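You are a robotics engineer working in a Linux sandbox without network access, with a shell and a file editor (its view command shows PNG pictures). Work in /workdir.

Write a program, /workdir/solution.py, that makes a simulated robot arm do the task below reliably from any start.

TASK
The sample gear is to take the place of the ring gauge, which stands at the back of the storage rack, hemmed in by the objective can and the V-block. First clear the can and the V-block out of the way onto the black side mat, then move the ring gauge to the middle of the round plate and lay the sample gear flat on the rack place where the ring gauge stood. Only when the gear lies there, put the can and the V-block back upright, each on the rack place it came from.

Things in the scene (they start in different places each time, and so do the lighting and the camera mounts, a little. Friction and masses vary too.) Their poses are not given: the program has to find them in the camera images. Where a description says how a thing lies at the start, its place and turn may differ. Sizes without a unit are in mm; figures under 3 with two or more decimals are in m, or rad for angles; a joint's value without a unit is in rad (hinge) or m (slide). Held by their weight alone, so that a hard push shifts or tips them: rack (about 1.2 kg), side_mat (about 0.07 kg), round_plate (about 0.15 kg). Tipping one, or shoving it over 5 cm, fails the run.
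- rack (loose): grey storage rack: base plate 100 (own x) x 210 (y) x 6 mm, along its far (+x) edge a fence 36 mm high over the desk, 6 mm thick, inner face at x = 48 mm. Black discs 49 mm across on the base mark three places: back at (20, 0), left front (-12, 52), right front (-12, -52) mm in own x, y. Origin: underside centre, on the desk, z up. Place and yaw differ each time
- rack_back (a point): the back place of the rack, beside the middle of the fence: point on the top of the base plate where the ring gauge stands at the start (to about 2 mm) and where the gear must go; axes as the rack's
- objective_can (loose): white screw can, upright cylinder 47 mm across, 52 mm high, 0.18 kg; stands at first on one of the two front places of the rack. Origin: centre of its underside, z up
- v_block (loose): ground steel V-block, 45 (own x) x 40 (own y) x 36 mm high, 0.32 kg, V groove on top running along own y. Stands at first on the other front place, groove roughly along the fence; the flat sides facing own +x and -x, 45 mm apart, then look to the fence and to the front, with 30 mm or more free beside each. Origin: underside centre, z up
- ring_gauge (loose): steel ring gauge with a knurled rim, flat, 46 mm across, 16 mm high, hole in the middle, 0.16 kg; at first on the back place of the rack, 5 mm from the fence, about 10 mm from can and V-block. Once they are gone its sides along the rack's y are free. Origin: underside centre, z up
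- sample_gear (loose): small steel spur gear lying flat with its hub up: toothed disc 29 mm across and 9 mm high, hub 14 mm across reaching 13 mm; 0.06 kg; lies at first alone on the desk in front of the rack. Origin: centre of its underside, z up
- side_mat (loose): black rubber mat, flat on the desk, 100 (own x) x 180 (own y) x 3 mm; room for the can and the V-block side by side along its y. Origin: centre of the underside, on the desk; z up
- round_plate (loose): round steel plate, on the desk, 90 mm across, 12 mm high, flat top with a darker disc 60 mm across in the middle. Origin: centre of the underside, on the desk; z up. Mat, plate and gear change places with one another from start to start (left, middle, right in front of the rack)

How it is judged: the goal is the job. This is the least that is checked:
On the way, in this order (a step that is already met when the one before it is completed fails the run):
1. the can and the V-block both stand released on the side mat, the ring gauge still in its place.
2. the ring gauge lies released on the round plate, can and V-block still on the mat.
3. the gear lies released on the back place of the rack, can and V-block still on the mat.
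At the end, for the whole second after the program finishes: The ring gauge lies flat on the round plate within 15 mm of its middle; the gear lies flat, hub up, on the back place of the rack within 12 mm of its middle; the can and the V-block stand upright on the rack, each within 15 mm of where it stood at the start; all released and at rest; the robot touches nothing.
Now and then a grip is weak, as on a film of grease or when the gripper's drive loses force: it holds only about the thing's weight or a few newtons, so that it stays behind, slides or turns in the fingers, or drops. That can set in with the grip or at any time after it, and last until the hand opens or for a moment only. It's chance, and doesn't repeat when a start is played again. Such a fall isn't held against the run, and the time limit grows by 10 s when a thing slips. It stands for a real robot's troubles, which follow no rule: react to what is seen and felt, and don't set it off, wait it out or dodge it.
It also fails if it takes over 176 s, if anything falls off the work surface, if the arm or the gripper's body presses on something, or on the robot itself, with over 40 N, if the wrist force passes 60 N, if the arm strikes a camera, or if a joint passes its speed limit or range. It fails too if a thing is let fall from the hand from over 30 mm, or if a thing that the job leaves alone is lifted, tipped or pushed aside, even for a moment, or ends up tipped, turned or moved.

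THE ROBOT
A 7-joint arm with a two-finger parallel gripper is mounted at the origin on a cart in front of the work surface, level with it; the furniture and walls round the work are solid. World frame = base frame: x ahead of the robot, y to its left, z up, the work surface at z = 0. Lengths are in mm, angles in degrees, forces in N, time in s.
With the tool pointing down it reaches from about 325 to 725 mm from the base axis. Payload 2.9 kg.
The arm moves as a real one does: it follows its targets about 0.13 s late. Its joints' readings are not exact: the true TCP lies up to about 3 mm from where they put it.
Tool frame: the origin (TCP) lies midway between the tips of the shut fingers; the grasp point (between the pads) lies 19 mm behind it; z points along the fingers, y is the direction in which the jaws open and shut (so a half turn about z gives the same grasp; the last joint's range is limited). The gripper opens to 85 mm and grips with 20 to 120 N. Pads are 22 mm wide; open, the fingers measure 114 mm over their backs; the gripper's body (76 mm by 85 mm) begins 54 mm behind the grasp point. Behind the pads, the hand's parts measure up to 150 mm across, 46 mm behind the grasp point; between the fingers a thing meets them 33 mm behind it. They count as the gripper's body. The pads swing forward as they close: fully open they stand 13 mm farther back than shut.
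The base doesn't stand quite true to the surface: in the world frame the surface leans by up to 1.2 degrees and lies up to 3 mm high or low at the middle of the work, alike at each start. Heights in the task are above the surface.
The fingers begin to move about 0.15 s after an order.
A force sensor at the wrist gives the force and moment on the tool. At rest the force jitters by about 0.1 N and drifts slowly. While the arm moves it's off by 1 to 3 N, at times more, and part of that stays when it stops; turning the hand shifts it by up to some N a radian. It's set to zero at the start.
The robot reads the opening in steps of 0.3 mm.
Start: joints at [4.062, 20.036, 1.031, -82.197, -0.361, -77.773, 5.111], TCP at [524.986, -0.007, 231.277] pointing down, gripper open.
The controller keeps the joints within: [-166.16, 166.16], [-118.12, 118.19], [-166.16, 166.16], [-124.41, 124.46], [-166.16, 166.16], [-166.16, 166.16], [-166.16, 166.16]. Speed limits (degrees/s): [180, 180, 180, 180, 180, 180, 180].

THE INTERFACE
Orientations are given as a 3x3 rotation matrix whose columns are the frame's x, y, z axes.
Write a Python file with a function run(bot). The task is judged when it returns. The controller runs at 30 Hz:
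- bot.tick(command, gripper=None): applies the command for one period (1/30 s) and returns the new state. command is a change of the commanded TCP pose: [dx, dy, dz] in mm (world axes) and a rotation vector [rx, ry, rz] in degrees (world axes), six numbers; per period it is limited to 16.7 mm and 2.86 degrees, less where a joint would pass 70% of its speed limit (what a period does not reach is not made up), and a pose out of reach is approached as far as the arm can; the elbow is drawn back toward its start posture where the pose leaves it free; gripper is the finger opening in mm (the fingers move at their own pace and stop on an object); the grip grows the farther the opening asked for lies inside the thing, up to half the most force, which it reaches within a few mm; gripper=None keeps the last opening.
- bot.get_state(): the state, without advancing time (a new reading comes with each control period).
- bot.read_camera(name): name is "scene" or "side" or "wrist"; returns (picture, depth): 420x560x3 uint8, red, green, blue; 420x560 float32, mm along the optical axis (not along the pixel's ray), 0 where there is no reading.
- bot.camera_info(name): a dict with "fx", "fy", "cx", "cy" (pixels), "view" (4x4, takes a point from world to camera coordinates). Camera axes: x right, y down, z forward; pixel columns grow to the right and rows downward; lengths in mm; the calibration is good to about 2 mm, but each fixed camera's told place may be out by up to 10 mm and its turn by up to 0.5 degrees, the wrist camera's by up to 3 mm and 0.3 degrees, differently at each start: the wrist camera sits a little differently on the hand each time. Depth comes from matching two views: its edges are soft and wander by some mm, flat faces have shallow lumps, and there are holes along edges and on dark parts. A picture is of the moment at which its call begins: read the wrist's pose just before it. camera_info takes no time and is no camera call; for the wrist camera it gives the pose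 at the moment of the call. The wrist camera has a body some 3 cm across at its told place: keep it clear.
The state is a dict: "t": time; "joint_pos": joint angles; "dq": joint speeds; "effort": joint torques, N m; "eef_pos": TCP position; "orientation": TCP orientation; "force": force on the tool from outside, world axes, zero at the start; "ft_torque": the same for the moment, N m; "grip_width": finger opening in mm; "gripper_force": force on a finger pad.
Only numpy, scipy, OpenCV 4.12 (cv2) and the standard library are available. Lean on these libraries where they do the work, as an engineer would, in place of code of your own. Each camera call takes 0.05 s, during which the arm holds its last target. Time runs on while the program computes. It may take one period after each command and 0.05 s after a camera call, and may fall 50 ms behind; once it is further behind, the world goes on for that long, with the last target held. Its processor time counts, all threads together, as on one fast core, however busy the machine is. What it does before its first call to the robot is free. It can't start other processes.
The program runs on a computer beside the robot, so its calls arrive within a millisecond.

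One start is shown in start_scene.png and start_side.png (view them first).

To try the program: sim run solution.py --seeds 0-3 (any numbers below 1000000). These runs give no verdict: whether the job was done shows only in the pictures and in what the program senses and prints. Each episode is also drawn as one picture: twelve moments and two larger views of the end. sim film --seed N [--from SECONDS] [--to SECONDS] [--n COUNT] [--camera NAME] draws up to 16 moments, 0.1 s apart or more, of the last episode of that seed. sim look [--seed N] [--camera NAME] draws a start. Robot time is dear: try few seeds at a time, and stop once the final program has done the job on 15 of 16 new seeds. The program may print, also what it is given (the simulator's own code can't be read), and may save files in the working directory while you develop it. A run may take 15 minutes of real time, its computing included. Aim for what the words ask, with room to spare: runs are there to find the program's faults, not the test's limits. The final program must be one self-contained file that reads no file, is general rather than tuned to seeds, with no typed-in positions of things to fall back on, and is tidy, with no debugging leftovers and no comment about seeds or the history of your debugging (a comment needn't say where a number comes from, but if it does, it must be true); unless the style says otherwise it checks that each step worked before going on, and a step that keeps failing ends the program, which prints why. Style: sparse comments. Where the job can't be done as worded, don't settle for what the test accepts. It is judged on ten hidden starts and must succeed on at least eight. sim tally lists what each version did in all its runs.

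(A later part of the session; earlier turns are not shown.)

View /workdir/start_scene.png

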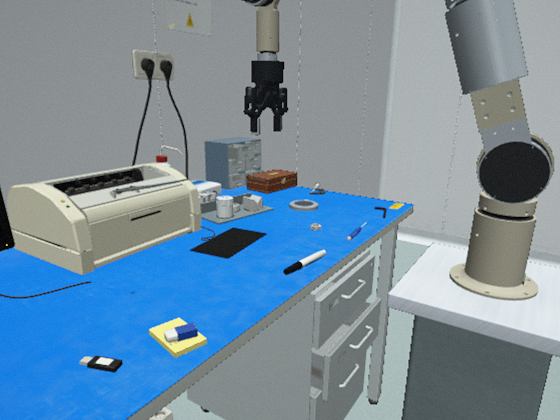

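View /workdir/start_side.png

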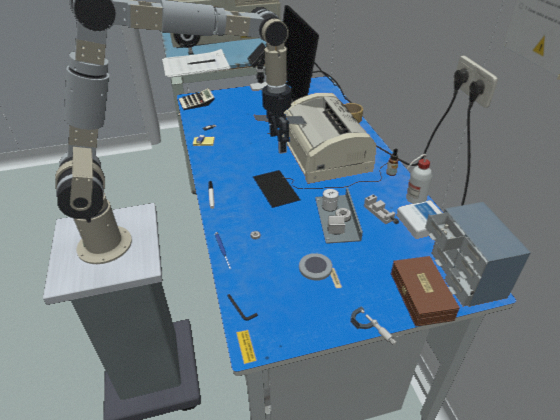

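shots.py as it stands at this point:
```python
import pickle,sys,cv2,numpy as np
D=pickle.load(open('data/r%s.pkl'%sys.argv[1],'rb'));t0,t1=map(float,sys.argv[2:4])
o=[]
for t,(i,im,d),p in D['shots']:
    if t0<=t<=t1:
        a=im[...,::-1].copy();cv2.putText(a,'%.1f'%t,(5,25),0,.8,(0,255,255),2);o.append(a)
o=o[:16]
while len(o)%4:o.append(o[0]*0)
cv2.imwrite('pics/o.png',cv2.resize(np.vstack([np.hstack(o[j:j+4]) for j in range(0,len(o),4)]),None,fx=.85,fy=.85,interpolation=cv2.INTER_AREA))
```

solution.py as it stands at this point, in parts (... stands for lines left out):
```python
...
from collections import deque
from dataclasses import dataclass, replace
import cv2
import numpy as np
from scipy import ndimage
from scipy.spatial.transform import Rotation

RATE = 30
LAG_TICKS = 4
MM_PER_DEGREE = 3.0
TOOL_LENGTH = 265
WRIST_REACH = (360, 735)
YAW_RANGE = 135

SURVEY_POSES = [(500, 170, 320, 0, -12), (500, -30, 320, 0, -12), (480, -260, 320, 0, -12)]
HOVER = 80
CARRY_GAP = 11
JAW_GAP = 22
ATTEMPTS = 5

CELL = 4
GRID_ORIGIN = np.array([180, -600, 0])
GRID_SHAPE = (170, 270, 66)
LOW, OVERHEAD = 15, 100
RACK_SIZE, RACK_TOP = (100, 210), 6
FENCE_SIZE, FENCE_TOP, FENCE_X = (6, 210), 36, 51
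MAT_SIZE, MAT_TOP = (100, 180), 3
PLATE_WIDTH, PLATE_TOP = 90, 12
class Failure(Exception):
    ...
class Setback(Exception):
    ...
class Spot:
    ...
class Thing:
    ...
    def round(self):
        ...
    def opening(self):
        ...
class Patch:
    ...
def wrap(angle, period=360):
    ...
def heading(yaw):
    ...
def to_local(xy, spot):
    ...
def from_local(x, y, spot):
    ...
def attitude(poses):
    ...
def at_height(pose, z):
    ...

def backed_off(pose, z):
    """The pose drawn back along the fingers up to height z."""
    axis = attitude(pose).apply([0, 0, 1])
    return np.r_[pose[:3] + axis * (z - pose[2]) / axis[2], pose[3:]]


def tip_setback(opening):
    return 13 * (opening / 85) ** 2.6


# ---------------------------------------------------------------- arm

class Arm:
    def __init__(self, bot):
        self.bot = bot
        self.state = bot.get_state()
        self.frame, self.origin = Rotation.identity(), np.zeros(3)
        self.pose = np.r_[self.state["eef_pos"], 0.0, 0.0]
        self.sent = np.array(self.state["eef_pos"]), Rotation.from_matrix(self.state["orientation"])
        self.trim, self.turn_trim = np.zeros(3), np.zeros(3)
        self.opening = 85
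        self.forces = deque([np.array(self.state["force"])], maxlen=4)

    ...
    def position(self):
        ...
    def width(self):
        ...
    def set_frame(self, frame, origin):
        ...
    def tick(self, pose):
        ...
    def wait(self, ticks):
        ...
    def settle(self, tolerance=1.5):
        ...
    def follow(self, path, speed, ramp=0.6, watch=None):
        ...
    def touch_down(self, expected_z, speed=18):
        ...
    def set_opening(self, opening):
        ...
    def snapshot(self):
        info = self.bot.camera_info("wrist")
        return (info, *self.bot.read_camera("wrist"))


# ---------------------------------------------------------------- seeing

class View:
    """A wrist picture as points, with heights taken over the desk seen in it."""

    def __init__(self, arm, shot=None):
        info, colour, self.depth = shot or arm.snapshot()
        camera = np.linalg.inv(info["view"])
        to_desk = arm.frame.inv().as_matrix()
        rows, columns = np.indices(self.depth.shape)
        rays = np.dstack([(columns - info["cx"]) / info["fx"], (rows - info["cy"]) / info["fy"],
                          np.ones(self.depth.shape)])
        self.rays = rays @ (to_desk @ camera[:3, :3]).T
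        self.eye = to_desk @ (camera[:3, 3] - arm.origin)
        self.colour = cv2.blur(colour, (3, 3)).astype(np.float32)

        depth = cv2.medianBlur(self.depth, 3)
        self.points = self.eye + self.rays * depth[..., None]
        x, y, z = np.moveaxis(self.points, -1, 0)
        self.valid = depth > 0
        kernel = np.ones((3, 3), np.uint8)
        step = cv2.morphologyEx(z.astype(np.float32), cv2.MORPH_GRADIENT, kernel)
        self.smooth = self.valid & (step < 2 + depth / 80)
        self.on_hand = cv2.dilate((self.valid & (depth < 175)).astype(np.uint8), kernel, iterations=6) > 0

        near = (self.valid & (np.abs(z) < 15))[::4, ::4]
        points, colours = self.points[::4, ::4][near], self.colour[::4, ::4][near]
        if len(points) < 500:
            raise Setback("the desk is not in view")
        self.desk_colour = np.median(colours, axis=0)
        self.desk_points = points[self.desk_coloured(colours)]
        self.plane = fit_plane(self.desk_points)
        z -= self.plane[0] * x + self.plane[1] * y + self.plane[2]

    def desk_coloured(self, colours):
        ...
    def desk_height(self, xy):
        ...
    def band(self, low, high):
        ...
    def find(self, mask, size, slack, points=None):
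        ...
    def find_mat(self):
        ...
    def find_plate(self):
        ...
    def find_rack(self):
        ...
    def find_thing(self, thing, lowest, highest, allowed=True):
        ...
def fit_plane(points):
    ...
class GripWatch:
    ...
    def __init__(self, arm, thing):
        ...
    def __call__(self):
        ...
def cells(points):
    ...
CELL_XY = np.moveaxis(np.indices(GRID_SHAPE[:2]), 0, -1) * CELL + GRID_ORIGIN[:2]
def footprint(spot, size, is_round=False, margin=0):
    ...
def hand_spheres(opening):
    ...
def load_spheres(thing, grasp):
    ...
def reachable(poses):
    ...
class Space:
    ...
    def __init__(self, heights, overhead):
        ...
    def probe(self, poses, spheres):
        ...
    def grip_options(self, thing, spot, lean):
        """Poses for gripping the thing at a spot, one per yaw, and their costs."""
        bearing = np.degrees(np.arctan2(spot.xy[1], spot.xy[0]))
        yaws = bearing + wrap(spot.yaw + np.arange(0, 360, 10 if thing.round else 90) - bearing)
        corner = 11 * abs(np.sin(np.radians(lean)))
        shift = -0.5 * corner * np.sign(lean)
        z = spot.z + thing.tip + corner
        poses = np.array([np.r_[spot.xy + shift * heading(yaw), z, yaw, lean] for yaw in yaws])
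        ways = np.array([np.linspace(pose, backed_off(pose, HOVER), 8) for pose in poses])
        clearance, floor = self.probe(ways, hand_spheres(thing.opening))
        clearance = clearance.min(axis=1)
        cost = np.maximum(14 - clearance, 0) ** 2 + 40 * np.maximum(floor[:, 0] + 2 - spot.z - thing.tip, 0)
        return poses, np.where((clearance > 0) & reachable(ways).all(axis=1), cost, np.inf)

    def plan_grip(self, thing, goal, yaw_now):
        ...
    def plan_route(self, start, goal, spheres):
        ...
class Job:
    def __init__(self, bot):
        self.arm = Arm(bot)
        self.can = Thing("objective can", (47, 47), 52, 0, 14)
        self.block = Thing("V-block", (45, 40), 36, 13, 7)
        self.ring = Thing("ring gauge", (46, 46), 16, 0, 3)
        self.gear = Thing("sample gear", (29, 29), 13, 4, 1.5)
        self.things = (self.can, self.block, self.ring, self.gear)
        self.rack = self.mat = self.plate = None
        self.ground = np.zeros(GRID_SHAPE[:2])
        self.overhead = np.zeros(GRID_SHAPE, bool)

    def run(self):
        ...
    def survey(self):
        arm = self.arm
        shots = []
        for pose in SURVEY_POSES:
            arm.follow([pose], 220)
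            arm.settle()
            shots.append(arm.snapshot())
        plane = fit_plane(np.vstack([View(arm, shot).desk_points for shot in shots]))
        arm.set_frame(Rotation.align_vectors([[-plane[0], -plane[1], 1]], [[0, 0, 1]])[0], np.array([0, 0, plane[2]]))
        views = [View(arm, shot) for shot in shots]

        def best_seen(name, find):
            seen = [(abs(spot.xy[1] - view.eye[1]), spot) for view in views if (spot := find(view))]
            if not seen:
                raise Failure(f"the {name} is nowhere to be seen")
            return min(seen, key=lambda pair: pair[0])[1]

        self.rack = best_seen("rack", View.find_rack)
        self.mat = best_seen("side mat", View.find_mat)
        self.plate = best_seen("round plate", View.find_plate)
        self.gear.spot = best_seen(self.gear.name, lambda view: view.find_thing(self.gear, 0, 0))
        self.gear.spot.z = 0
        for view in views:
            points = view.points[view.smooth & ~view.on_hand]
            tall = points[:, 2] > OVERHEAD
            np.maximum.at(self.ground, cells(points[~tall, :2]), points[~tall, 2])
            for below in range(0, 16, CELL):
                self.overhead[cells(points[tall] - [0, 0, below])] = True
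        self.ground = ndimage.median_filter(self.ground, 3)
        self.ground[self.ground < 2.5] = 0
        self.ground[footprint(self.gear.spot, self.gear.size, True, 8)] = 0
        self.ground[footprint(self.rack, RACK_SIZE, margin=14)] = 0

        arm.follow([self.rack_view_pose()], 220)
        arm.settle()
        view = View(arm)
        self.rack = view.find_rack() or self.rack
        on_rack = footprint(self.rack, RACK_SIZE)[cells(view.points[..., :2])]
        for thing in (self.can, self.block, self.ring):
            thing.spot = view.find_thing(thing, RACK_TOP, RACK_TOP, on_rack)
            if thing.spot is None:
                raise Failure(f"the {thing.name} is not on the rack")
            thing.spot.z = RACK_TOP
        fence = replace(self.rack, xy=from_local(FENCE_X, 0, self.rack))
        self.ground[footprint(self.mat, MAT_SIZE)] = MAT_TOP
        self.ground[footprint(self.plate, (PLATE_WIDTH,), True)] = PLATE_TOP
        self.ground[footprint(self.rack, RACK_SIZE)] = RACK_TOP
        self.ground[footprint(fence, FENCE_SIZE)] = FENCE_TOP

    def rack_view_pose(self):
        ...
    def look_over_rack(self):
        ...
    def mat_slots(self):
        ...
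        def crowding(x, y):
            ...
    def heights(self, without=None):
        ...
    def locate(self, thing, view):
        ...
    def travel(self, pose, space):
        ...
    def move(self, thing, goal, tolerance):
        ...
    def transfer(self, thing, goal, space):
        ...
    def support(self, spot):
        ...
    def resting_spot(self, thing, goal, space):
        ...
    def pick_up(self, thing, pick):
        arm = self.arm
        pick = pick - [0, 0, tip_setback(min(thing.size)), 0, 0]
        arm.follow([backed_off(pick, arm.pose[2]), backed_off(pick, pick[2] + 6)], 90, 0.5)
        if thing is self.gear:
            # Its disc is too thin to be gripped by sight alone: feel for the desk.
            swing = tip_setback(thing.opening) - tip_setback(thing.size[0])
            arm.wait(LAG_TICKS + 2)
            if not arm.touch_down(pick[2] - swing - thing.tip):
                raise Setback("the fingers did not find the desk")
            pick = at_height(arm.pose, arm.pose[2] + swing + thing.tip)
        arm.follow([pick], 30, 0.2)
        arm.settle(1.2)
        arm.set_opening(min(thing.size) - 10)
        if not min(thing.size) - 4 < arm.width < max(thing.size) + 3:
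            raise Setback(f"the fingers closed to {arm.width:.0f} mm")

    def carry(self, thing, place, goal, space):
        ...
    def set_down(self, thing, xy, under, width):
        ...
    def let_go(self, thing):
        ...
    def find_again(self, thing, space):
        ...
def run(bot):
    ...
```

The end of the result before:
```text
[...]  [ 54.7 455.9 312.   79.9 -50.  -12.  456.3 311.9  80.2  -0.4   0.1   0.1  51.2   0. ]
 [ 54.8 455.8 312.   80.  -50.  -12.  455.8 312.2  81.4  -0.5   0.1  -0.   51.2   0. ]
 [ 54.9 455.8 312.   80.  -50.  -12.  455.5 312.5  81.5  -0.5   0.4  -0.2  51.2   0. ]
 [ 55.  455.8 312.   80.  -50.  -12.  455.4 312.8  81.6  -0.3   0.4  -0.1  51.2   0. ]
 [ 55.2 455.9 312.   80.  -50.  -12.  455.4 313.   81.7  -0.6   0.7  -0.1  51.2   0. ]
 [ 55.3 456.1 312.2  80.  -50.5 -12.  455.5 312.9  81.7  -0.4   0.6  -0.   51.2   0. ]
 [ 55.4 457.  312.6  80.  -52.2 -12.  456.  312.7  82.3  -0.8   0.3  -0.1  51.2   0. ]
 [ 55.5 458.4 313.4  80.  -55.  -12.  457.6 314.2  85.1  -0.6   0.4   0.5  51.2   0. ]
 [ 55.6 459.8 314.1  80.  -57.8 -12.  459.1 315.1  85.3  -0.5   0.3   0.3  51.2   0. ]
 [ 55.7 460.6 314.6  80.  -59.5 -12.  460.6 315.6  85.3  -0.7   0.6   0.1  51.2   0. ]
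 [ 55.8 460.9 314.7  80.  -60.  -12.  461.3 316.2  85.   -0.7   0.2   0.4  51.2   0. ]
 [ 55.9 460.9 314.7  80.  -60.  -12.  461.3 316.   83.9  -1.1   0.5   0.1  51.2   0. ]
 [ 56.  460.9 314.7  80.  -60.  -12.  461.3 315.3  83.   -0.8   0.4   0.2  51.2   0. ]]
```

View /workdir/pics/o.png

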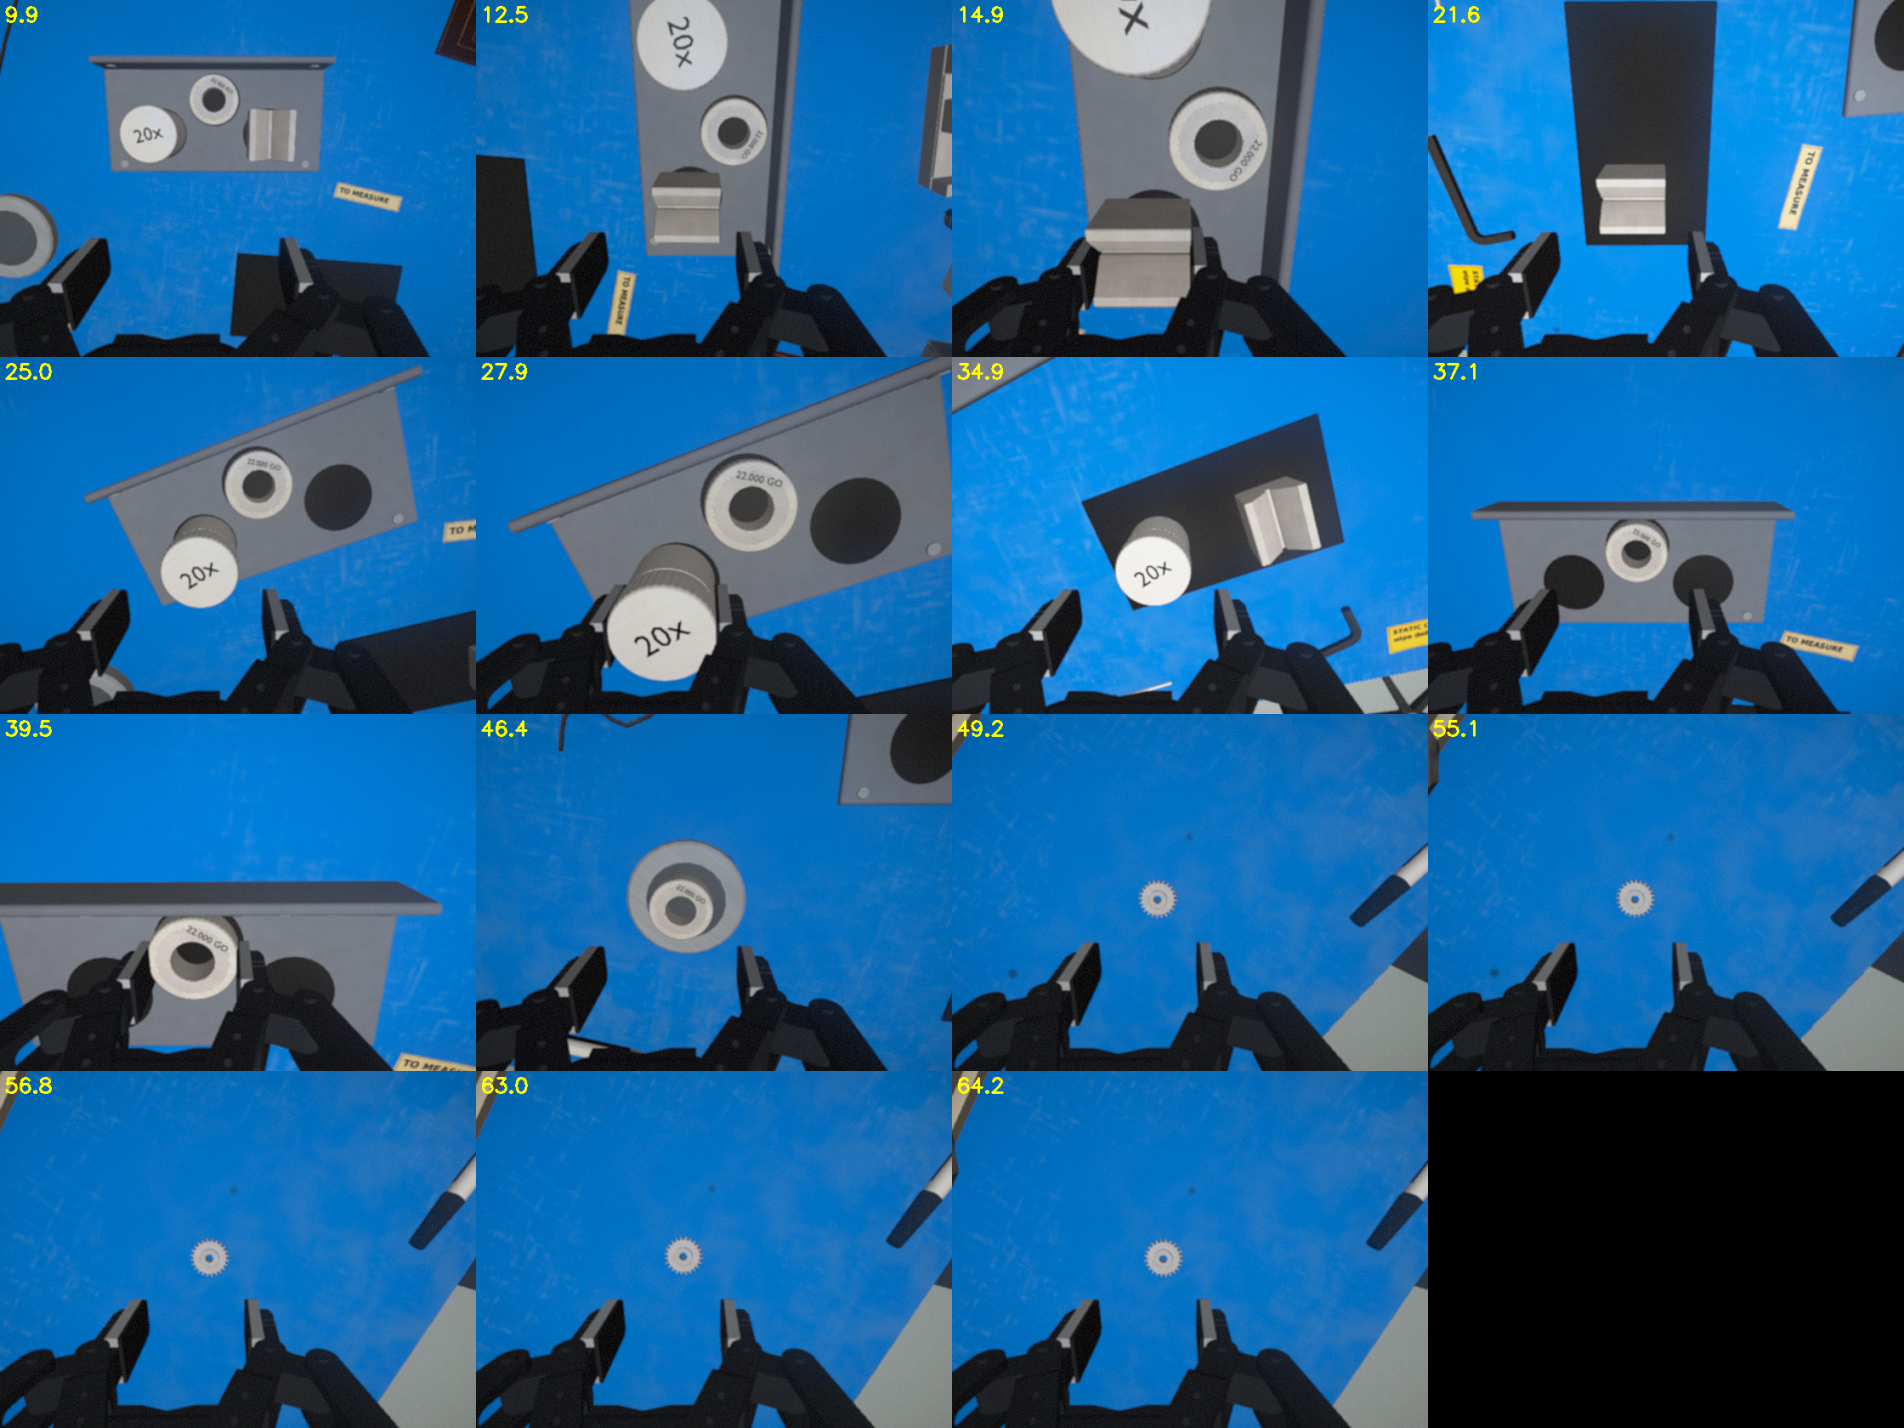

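```bash
cd /workdir; python3 - <<'E'
s=open('solution.py').read()
s=s.replace("arm.set_opening(min(thing.size) - 10)","arm.set_opening(min(thing.size) - 14)").replace("min(thing.size) - 4 < arm.width","min(thing.size) - 10 < arm.width")
s=s.replace("pick = at_height(arm.pose, arm.pose[2] + swing + thing.tip)","pick = at_height(arm.pose, arm.pose[2] + swing)")
s=s.replace('(46, 46), 16, 0, 3)','(46, 46), 16, 0, 4)')
open('solution.py','w').write(s)
E
sim run dev.py --seeds 1,3,6,9
```

```text
seed 1: ran (88.36 s, 2.83 s of it while the program computed)
  peaks (forces smoothed over 0.04 s; joint_speed as a share of its limit): {'wrist_N': 15.89, 'joint_speed': 0.42}
  printed:
    9.9 rack [ 638.9 -122.2] 10 mat [ 465.4 -262.7] 6 plate [480.8  66.4] gear [462.  298.4] local [-11.9  50.7] [-13.3 -52.1] [18.5 -0.4] 1
    15.2  pick V-block [ 642.1 -171.7   13.8  -82.5    0. ] [-0.7 -0.3 -1. ] w 43.8
    20.1  down [ 469.8 -307.5    9.6  -84.4    0. ] dz -0.2
    22.1 == V-block err [ 2.9 -2. ] 0.0 2
    27.0  pick objective can [622.3 -71.1  19.4 -50.    0. ] [-1.7 -0.4 -0.3] w 44.9
    32.0  down [ 461.  -217.9   16.1  -54.4    0. ] dz -0.1
    33.9 == objective can err [ 2.6 -1.2] 0.0 
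    38.9  pick ring gauge [ 657.7 -119.2    9.7   10.     0. ] [-1.5 -0.1 -0.9] w 42.1
    43.8  down [480.8  66.4  13.9  10.    0. ] dz -0.9
    45.8 == ring gauge err [2.8 2.6] 0.0 
    52.5  pick sample gear [465.9 299.8   2.6 -50.  -12. ] [0.3 0.3 2.8] w 25.1
    60.8  down [ 658.3 -119.    10.1   10.   -12. ] dz -1.4
    62.7 == sample gear err [2.9 1.9] 0.0 
    67.6  pick V-block [ 465.8 -311.8   10.7    6.5    0. ] [ 0.2 -1.5  0.3] w 39.0
    72.3  down [ 635.2 -175.9   14.1   10.9    0. ] dz 0.1
    74.2 == V-block err [1.2 1.8] 0.0 2
    78.5  pick objective can [ 459.2 -221.6   16.6   10.     0. ] [ 1.2 -1.6  0.5] w 44.5
    83.1  down [618.1 -74.5  20.1  10.    0. ] dz 0.0
    85.0 == objective can err [0.8 2.2] 0.0 
    87.1 == sample gear err [3.3 0.9] -0.3 
    87.1 == objective can err [0.3 1.5] 0.5 
    87.1 == V-block err [0.5 0.7] 0.2 1
    done
    Fmax 16.3 qmax [ 52.9  49.8  18.9 124.   11.   78.9  99.3]
    tag 22684261
seed 3: ran (101.77 s, 2.98 s of it while the program computed)
  peaks (forces smoothed over 0.04 s; joint_speed as a share of its limit): {'wrist_N': 15.13, 'joint_speed': 0.38}
  printed:
    9.8 rack [ 658.5 -147.5] 2 mat [503.  240.9] -12 plate [453.7  24.3] gear [ 490.1 -378.6] local [-17.1 -61.9] [-11.2  50. ] [17.9 -0.9] 6
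    15.0  pick V-block [648.4 -93.7  15.  -81.7  12. ] [-0.5 -0.5 -0.5] w 43.2
    21.2  down [ 491.2  252.7   10.2 -101.6   12. ] dz -1.3
    23.2 == V-block err [0.3 0.3] 0.0 -1
    29.6  pick objective can [ 647.2 -207.8   18.7 -100.     0. ] [-0.9 -0.3 -0.8] w 44.5
    36.1  down [ 478.   188.9   13.3 -101.6    0. ] dz -1.6
    38.0 == objective can err [0.5 0.2] 0.0 
    44.5  pick ring gauge [ 677.6 -147.6    8.6    0.     0. ] [-1.5 -0.1 -0.9] w 42.1
    49.6  down [453.7  24.3  12.6  -0.    0. ] dz -1.1
    51.5 == ring gauge err [ 2.7 -0.1] 0.0 
    59.0  pick sample gear [ 492.3 -378.6    0.1   -0.     0. ] [0.3 0.2 3.4] w 25.4
    65.0  down [ 676.4 -147.9    9.1    0.     0. ] dz -0.4
    67.0 == sample gear err [1.4 1.4] 0.0 
    73.1  pick V-block [ 491.7  252.8   10.8 -101.6   12. ] [ 0.7 -0.5 -1.6] w 43.5
    81.6  down [645.8 -96.7  13.6 -82.1  12. ] dz 1.4
    83.5 == V-block err [-0.2  0.2] 0.0 0
    89.3  pick objective can [477.8 188.8  14.3 -80.    0. ] [ 0.2  0.2 -0.1] w 44.9
    95.9  down [ 643.1 -209.8   18.8  -80.     0. ] dz 1.6
    97.7 == objective can err [ 0.6 -0. ] 0.0 
    100.5 == sample gear err [0.6 0.5] -0.5 
    100.5 == objective can err [-2.3 -2.1] 0.4 
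    100.5 == V-block err [-3.3 -3.8] -0.1 0
    done
    Fmax 16.9 qmax [ 36.   52.5  16.9 109.9  18.   79.2 127.3]
    tag 22708694
seed 6: ran (9.04 s, 0.23 s of it while the program computed)
  peaks (forces smoothed over 0.04 s; joint_speed as a share of its limit): {'wrist_N': 1.74, 'joint_speed': 0.17}
  printed:
    stopped: the round plate is nowhere to be seen
    Fmax 2.7 qmax [24.6 20.3 10.  85.8  8.2 78.5 29.5]
    tag 22515987
seed 9: ran (83.5 s, 2.88 s of it while the program computed)
  peaks (forces smoothed over 0.04 s; joint_speed as a share of its limit): {'wrist_N': 15.93, 'joint_speed': 0.32}
  printed:
    10.3 rack [641.7 -74.9] 7 mat [520.2 -72.8] -5 plate [ 575.3 -254.6] gear [474.4 265.8] local [-13.4 -50.1] [-12.5  52. ] [20.9  3. ] 5
    14.2  pick objective can [ 635.4 -126.6   17.4   20.     0. ] [-0.  -0.3  0.5] w 44.5
    18.1  down [ 516.1 -117.7   15.1   24.8    0. ] dz 0.2
    20.0 == objective can err [ 1.4 -0.6] 0.0 
    25.0  pick V-block [626.8 -24.4  11.2  99.4   0. ] [-1.   0.4 -0.8] w 43.5
    28.9  down [524.3 -28.    7.5  84.8   0. ] dz 0.1
    30.9 == V-block err [ 1.5 -1. ] 0.0 0
    36.5  pick ring gauge [663.  -69.8   7.5  10.    0. ] [0.5 0.1 0.2] w 42.1
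    41.3  down [ 575.3 -254.6   14.1   10.     0. ] dz 0.4
    43.3 == ring gauge err [ 1.2 -3.1] 0.0 
    51.5  pick sample gear [474.4 268.2   0.4 -30.  -12. ] [0.7 0.8 3.2] w 25.1
    58.6  down [663.3 -69.5   9.2   0.  -12. ] dz -0.5
    60.6 == sample gear err [ 2.8 -2.6] 0.0 
    64.9  pick V-block [522.3 -27.1   8.6  -5.    0. ] [ 0.   0.2 -0.2] w 39.0
    68.7  down [623.4 -24.7  11.2  11.5   0. ] dz -0.2
    70.7 == V-block err [ 1.8 -1.4] 0.0 -1
    74.9  pick objective can [ 517.3 -118.2   14.7   10.     0. ] [ 0.7 -0.2  0.3] w 44.2
    78.7  down [ 634.2 -126.2   17.8   10.     0. ] dz -0.2
    80.5 == objective can err [ 1.  -1.4] 0.0 
    82.2 == sample gear err [ 4.2 -2.8] -0.7 
    82.2 == objective can err [-0.3 -1.4] 0.2 
    82.2 == V-block err [ 2.  -1.5] -0.2 0
    done
    Fmax 16.2 qmax [ 46.5  49.4  16.7 106.3  10.3  78.6  95.3]
    tag 22674913
seed 1 drawn, picture: /workdir/pics/film_12_1.png
seed 3 drawn, picture: /workdir/pics/film_12_3.png
seed 6 drawn, picture: /workdir/pics/film_12_6.png
seed 9 drawn, picture: /workdir/pics/film_12_9.png
4 run
```

```bash
cd /workdir; python3 shots.py 22515987 0 66; cat > a1.py <<'E'
import pickle,numpy as np,cv2,solution as S
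np.set_printoptions(precision=1,suppress=True,linewidth=200)
TC=np.array([78.38,16.29,-142.87])
o,l=pickle.load(open('data/p3.pkl','rb'));(im,d),i,s=o[0]
E=np.eye(4);E[:3,:3]=s['orientation'];E[:3,3]=s['eef_pos'];T=np.linalg.inv(E)@np.linalg.inv(i['view'])
for tag in (22684261,22708694,22674913,22515987):
    D=pickle.load(open('data/r%d.pkl'%tag,'rb'))
    for t,(i,im,d),p in D['shots'][:3]:
        v,u=np.mgrid[:420,:560]
        P=np.dstack([(u-i['cx'])/i['fx']*d,(v-i['cy'])/i['fy']*d,d])@T[:3,:3].T+T[:3,3]
        Q=P[(d>0)&(P[...,2]<-22)&(P[...,2]>-45)]
        r=[]
        for sg in (-1,1):
            q=Q[(Q[:,1]*sg>38)&(Q[:,1]*sg<60)]; xf=np.median(q[q[:,0]>np.percentile(q[:,0],90)-4,0])
            face=q[abs(q[:,0]-xf)<1.5]; inner=q[(q[:,0]<xf-4)&(q[:,0]>xf-18)&(abs(q[:,1])<48)]
            r+=[xf,np.median(face[:,1]),np.median(inner[:,1]) if len(inner) else 0,len(inner)]
        print(tag,np.array(r))
    L=D['log'];k=abs(L[:,17]).argmax();print('q4',L[k,[0,1,2,3,4,5,17]])
    w=L[:,1:3]+265*np.sin(np.radians(L[:,5:6]))*S.heading(L[:,4]).T; r=np.linalg.norm(w,axis=1)
    m=L[:,3]<100
    if m.any(): print([(a,abs(L[m&(abs(r-a)<5),17]).max().round()) for a in range(360,740,30) if (m&(abs(r-a)<5)).any()])
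E
python3 a1.py
```

View /workdir/pics/o.png

View /workdir/pics/film_12_3.png

```text
22684261 [  7.2 -48.5 -45.7 998.    7.3  42.4  39.6 344. ]
22684261 [  7.1 -48.4 -45.8 981.    7.2  42.5  39.6 270. ]
22684261 [  7.1 -48.7 -45.7 973.    7.   42.6  39.7 349. ]
q4 [  56.2  412.2   15.7   22.4  -21.9  -12.  -124. ]
[(360, np.float64(124.0)), (390, np.float64(123.0)), (420, np.float64(119.0)), (450, np.float64(114.0)), (480, np.float64(110.0)), (510, np.float64(106.0)), (540, np.float64(101.0)), (570, np.float64(94.0)), (600, np.float64(89.0)), (630, np.float64(80.0)), (660, np.float64(73.0))]
22708694 [  8.6 -46.3 -43.5 991.    8.8  44.8  41.8 428. ]
22708694 [  8.6 -46.2 -43.4 965.    8.6  44.6  41.6 417. ]
22708694 [  8.8 -46.  -43.5 887.    8.8  44.5  41.6 355. ]
q4 [  49.8  453.7   24.3   12.6   -0.     0.  -109.9]
[(450, np.float64(110.0)), (480, np.float64(104.0)), (510, np.float64(100.0)), (540, np.float64(97.0)), (570, np.float64(91.0)), (600, np.float64(85.0)), (630, np.float64(79.0)), (660, np.float64(74.0)), (690, np.float64(66.0))]
22674913 [  8.4 -45.1 -42.5 943.    8.5  45.5  42.6 432. ]
22674913 [   8.5  -44.9  -42.5 1002.     8.6   45.4   42.7  410. ]
22674913 [  8.4 -44.9 -42.5 973.    8.4  45.6  42.8 430. ]
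q4 [  45.9  479.8  141.1   80.   -23.5  -10.1 -106.3]
[(480, np.float64(106.0)), (510, np.float64(105.0)), (540, np.float64(101.0)), (570, np.float64(95.0)), (600, np.float64(90.0)), (630, np.float64(79.0)), (660, np.float64(69.0))]
22515987 [  8.7 -45.1 -42.5 959.    9.   45.4  42.3 388. ]
22515987 [  8.9 -44.8 -42.4 781.    9.   45.6  42.3 415. ]
22515987 [  8.9 -45.  -42.4 861.    9.   45.4  42.3 389. ]
q4 [  3.8 500.   -8.8 320.    0.  -12.  -85.8]
```

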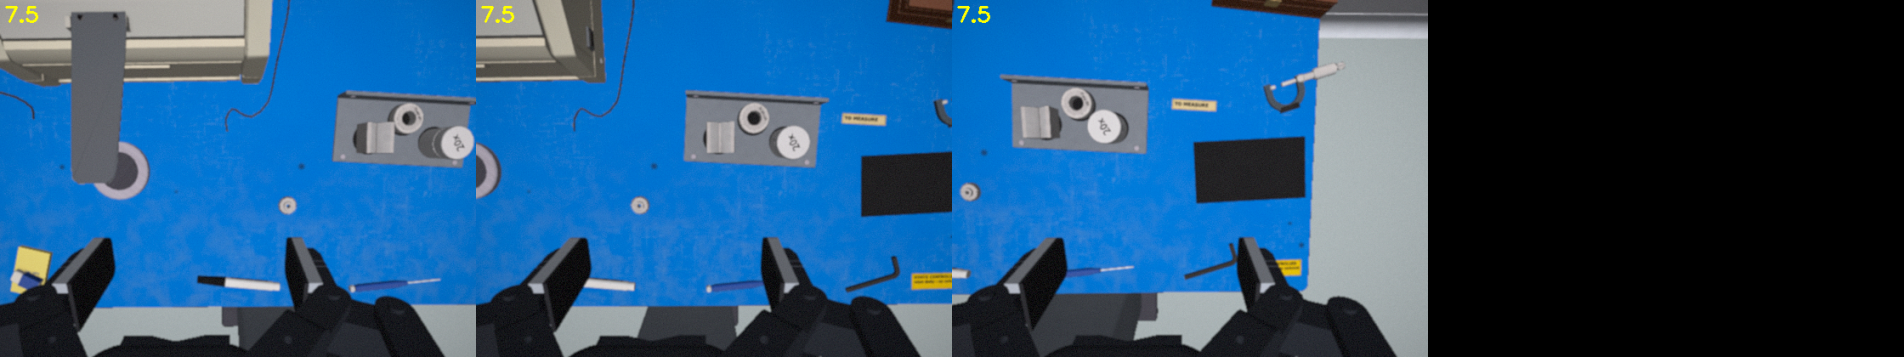

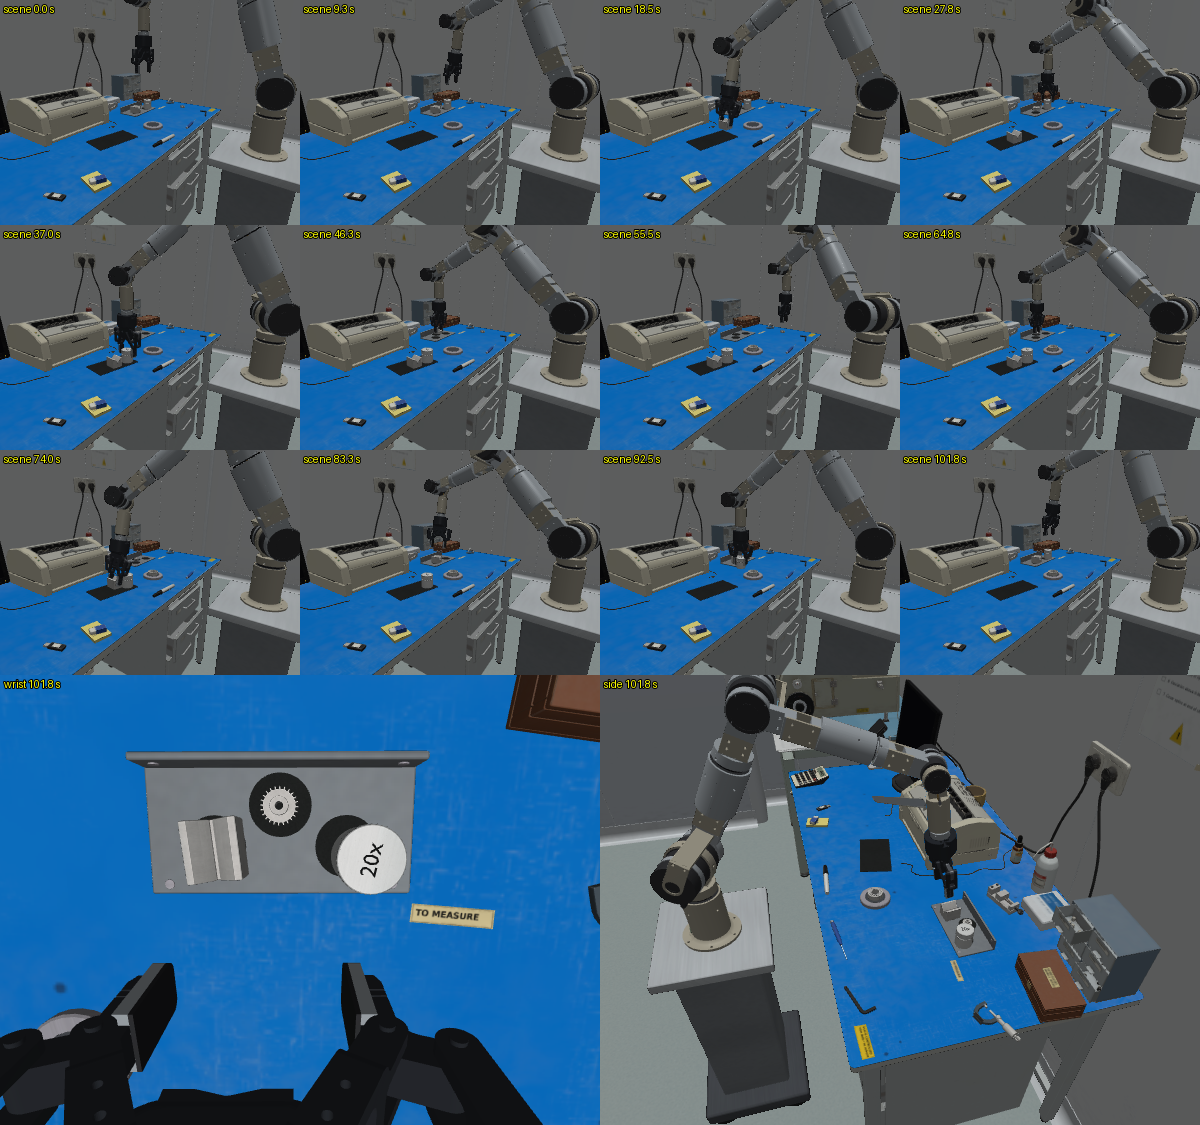

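```bash
cd /workdir; python3 - <<'E'
s=open('solution.py').read()
def rep(a,b):
    global s
    assert s.count(a)==1,(a,s.count(a)); s=s.replace(a,b)
rep("WRIST_REACH = (360, 735)","WRIST_REACH = (400, 735)")
rep("SURVEY_POSES = [(500, 170, 320, 0, -12),","SURVEY_POSES = [(375, 250, 235, 0, -15), (500, 170, 320, 0, -12),\n               ")
rep("TOOL_LENGTH = 265\n","TOOL_LENGTH = 265\nPAD_WIDTH = 22\n")
rep("corner = 11 * abs","corner = PAD_WIDTH / 2 * abs")
rep('''        self.opening = 85
''','''        self.opening = 85
        self.camera_shift = np.zeros(3)
''')
rep('''        info = self.bot.camera_info("wrist")
        return (info, *self.bot.read_camera("wrist"))
''','''        info = self.bot.camera_info("wrist")
        camera = np.linalg.inv(info["view"])
        camera[:3, 3] += self.bot.get_state()["orientation"] @ self.camera_shift
        return (dict(info, pose=camera), *self.bot.read_camera("wrist"))

    def calibrate_camera(self):
        """Corrects the camera's told place on the hand by where it sees the open pads."""
        state = self.bot.get_state()
        info, _, depth = self.snapshot()
        points = (pixel_rays(info, depth.shape) * depth[..., None])[depth > 0] + info["pose"][:3, 3]
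        x, y, z = ((points - state["eef_pos"]) @ state["orientation"]).T
        faces = []
        for side in (-1, 1):
            pad = (z > -45) & (z < -22) & (np.abs(side * y - self.width / 2 - 6) < 11)
            if pad.sum() < 200:
                return
            face = pad & (x > np.percentile(x[pad], 90) - 2.5)
            faces.append((np.median(x[face]), np.median(y[face])))
        self.camera_shift[:2] = np.clip([PAD_WIDTH / 2, 0] - np.mean(faces, axis=0), -6, 6)
''')
rep('''def tip_setback(''','''def pixel_rays(info, shape):
    """Each pixel's ray in world axes, of unit length along the optical axis."""
    rows, columns = np.indices(shape)
    rays = np.dstack([(columns - info["cx"]) / info["fx"], (rows - info["cy"]) / info["fy"], np.ones(shape)])
    return rays @ info["pose"][:3, :3].T


def tip_setback(''')
a=s.index('        camera = np.linalg.inv(info["view"])\n        to_desk');b=s.index("        self.colour = cv2.blur")
s=s[:a]+'''        self.rays = pixel_rays(info, self.depth.shape) @ arm.frame.as_matrix()
        self.eye = arm.frame.inv().apply(info["pose"][:3, 3] - arm.origin)
'''+s[b:]
rep('''        shots = []
''','''        arm.calibrate_camera()
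        shots = []
''')
rep('''            pick = at_height(arm.pose, arm.pose[2] + swing)
''','''            pick = at_height(arm.pose, arm.pose[2] + swing + thing.tip)
            # Come from above again, so that friction in the joints doesn't spoil the height.
            arm.follow([backed_off(pick, pick[2] + 10)], 50, 0.3)
            arm.wait(2 * LAG_TICKS)
''')
open('solution.py','w').write(s)
E
sed -i "s/'local',/'cam',j.arm.camera_shift,'local',/" dev.py
sim run dev.py --seeds 6,16,8,14
```

```text
seed 6: ran (61.23 s, 1.57 s of it while the program computed)
  peaks (forces smoothed over 0.04 s; joint_speed as a share of its limit): {'wrist_N': 11.92, 'joint_speed': 0.41}
  printed:
    12.2 rack [ 572.  -115.2] -3 mat [ 490.4 -383.7] 3 plate [511.  327.1] gear [455.2  62.5] cam [ 1.8 -0.4  0. ] local [-12.2 -51. ] [-10.8  50.7] [22.   1.2] 3
    16.1  pick objective can [ 558.9 -165.5   17.1   10.     0. ] [-0.7 -0.7  0.4] w 44.5
    21.3  down [ 492.6 -428.6   14.9   12.8    0. ] dz 0.4
    23.2 == objective can err [ 0.4 -1.1] 0.0 
    29.3  pick V-block [566.3 -63.7  10.8  90.2   0. ] [ 1.  -0.1  0.7] w 43.2
    34.9  down [ 488.2 -338.7    8.8   92.8    0. ] dz 0.4
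    37.0 == V-block err [-0.5 -1.5] 0.0 -1
    41.8  pick ring gauge [ 595.9 -117.8   11.4   90.    22. ] [-0.5 -2.2  1.1] w 47.3
    43.2  down [ 595.9 -117.8   13.    90.    22. ] dz 0.0
    ring gauge: the hand met something
    ring gauge: it is not where it was
    ring gauge: it is not where it was
    ring gauge: it is not where it was
    ring gauge: it is not where it was
    stopped: the ring gauge did not reach its place in 5 attempts
    Fmax 16.8 qmax [ 43.6  59.9  16.4 108.3  20.5 101.6 122.9]
    tag 22868014
seed 16: ran (11.33 s, 0.12 s of it while the program computed)
  peaks (forces smoothed over 0.04 s; joint_speed as a share of its limit): {'wrist_N': 1.67, 'joint_speed': 0.23}
  printed:
    stopped: the rack is nowhere to be seen
    Fmax 3.0 qmax [ 43.6  20.3  11.3 108.3  12.8  78.5  52.2]
    tag 22793364
seed 8: ran (91.34 s, 2.64 s of it while the program computed)
  peaks (forces smoothed over 0.04 s; joint_speed as a share of its limit): {'wrist_N': 13.87, 'joint_speed': 0.39}
  printed:
    12.1 rack [ 538.7 -142.4] 6 mat [ 485.7 -367.1] 9 plate [447.6 323.6] gear [501.5  57. ] cam [3.1 2.1 0. ] local [-13.1 -53.1] [-13.1  52.8] [20.7  0.7] -1
    16.0  pick objective can [ 533.3 -196.1   17.7   20.     0. ] [-0.7 -0.4  0.3] w 44.9
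    20.9  down [ 492.8 -411.5   15.1   19.1    0. ] dz 0.1
    22.9 == objective can err [ 0.4 -1.6] 0.0 
    28.5  pick V-block [521.2 -90.6  11.5  95.7   0. ] [-0.2 -0.1 -0.5] w 43.5
    33.8  down [ 478.6 -322.6    8.    99.1    0. ] dz 0.0
    35.8 == V-block err [ 0.2 -1.2] 0.0 -1
    41.7  pick ring gauge [ 560.  -139.4    8.    -0.     0. ] [-0.3 -0.3 -0.1] w 42.5
    48.7  down [447.6 323.6  13.8 -50.    0. ] dz -0.2
    50.7 == ring gauge err [ 0.5 -2.3] 0.0 
    58.2  pick sample gear [502.   55.6   0.9  10.    0. ] [-0.  -0.6 -0.1] w 26.1
    62.8  down [ 559.3 -139.5    7.    10.     0. ] dz 0.2
    64.8 == sample gear err [ 1.3 -2.2] 0.0 
    69.9  pick V-block [ 476.7 -324.5    8.6    8.8    0. ] [-0.5 -0.1 -0.3] w 39.0
    74.7  down [520.  -91.3  11.3   5.    0. ] dz 0.0
    76.6 == V-block err [ 2.1 -1.8] 0.0 0
    81.9  pick objective can [ 492.7 -413.3   14.7   10.     0. ] [-0.9  0.1 -0.2] w 44.5
    86.5  down [ 531.4 -196.6   17.4   10.     0. ] dz -0.2
    88.4 == objective can err [ 2.1 -1.2] 0.0 
    90.0 == sample gear err [ 1.4 -2.6] -0.8 
    90.0 == objective can err [ 0.9 -2.1] 0.4 
    90.0 == V-block err [ 1.7 -2.7] -0.1 0
    done
    Fmax 14.0 qmax [ 43.6  46.6  15.2 108.9  12.8  78.8 128.5]
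    tag 22930093
seed 14: ran (86.8 s, 2.48 s of it while the program computed)
  peaks (forces smoothed over 0.04 s; joint_speed as a share of its limit): {'wrist_N': 14.72, 'joint_speed': 0.39}
  printed:
    12.0 rack [ 580.9 -281.8] 8 mat [ 445.1 -375.2] -1 plate [484.7 187. ] gear [434.   47.5] cam [3.8 0.3 0. ] local [-12.2  52.9] [-10.9 -52.3] [20.3  0.6] 2
    17.3  pick V-block [ 577.  -333.2   13.3  -82.4    0. ] [-0.4  0.  -1. ] w 43.5
    21.6  down [ 444.3 -420.2    9.5  -91.     0. ] dz 0.3
    23.6 == V-block err [-0.8 -2.6] 0.0 0
    28.4  pick objective can [ 561.4 -231.    18.9  -50.     0. ] [-1.2  0.4 -0.5] w 44.9
    32.6  down [ 445.9 -330.2   15.8  -51.     0. ] dz 0.4
    34.5 == objective can err [-1.  -2.3] 0.0 
    39.4  pick ring gauge [ 600.5 -277.8    9.1   10.     0. ] [-1.1  0.  -0.8] w 42.1
    46.1  down [484.7 187.   12.9  10.    0. ] dz -1.5
    48.1 == ring gauge err [3.3 0.6] 0.0 
    54.5  pick sample gear [434.5  46.7   2.1  10.    0. ] [ 0.  0. -0.] w 25.8
    60.2  down [ 600.9 -278.5    9.2   10.     0. ] dz 1.0
    62.2 == sample gear err [ 0.2 -0.8] 0.0 
    67.2  pick V-block [ 443.9 -423.3   10.6   -0.7    0. ] [ 0.1 -0.4 -0.3] w 39.0
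    71.5  down [ 577.3 -335.1   13.    10.1    0. ] dz -0.4
    73.5 == V-block err [ 1.8 -0.9] 0.0 0
    77.5  pick objective can [ 445.6 -332.3   16.4   10.     0. ] [ 0.6 -0.8  0.3] w 44.2
    81.5  down [ 561.6 -231.1   19.4   10.     0. ] dz -0.4
    83.4 == objective can err [2.5 0.2] 0.0 
    85.5 == sample gear err [ 1.1 -1.6] -0.4 
    85.5 == objective can err [2.2 0. ] 0.5 
    85.5 == V-block err [ 0.8 -2.1] 0.1 1
    done
    Fmax 15.7 qmax [ 43.6  50.3  16.1 112.7  12.8  78.8  56.7]
    tag 22914462
seed 6 drawn, picture: /workdir/pics/film_16_6.png
seed 8 drawn, picture: /workdir/pics/film_16_8.png
seed 14 drawn, picture: /workdir/pics/film_16_14.png
seed 16 drawn, picture: /workdir/pics/film_16_16.png
4 run
```

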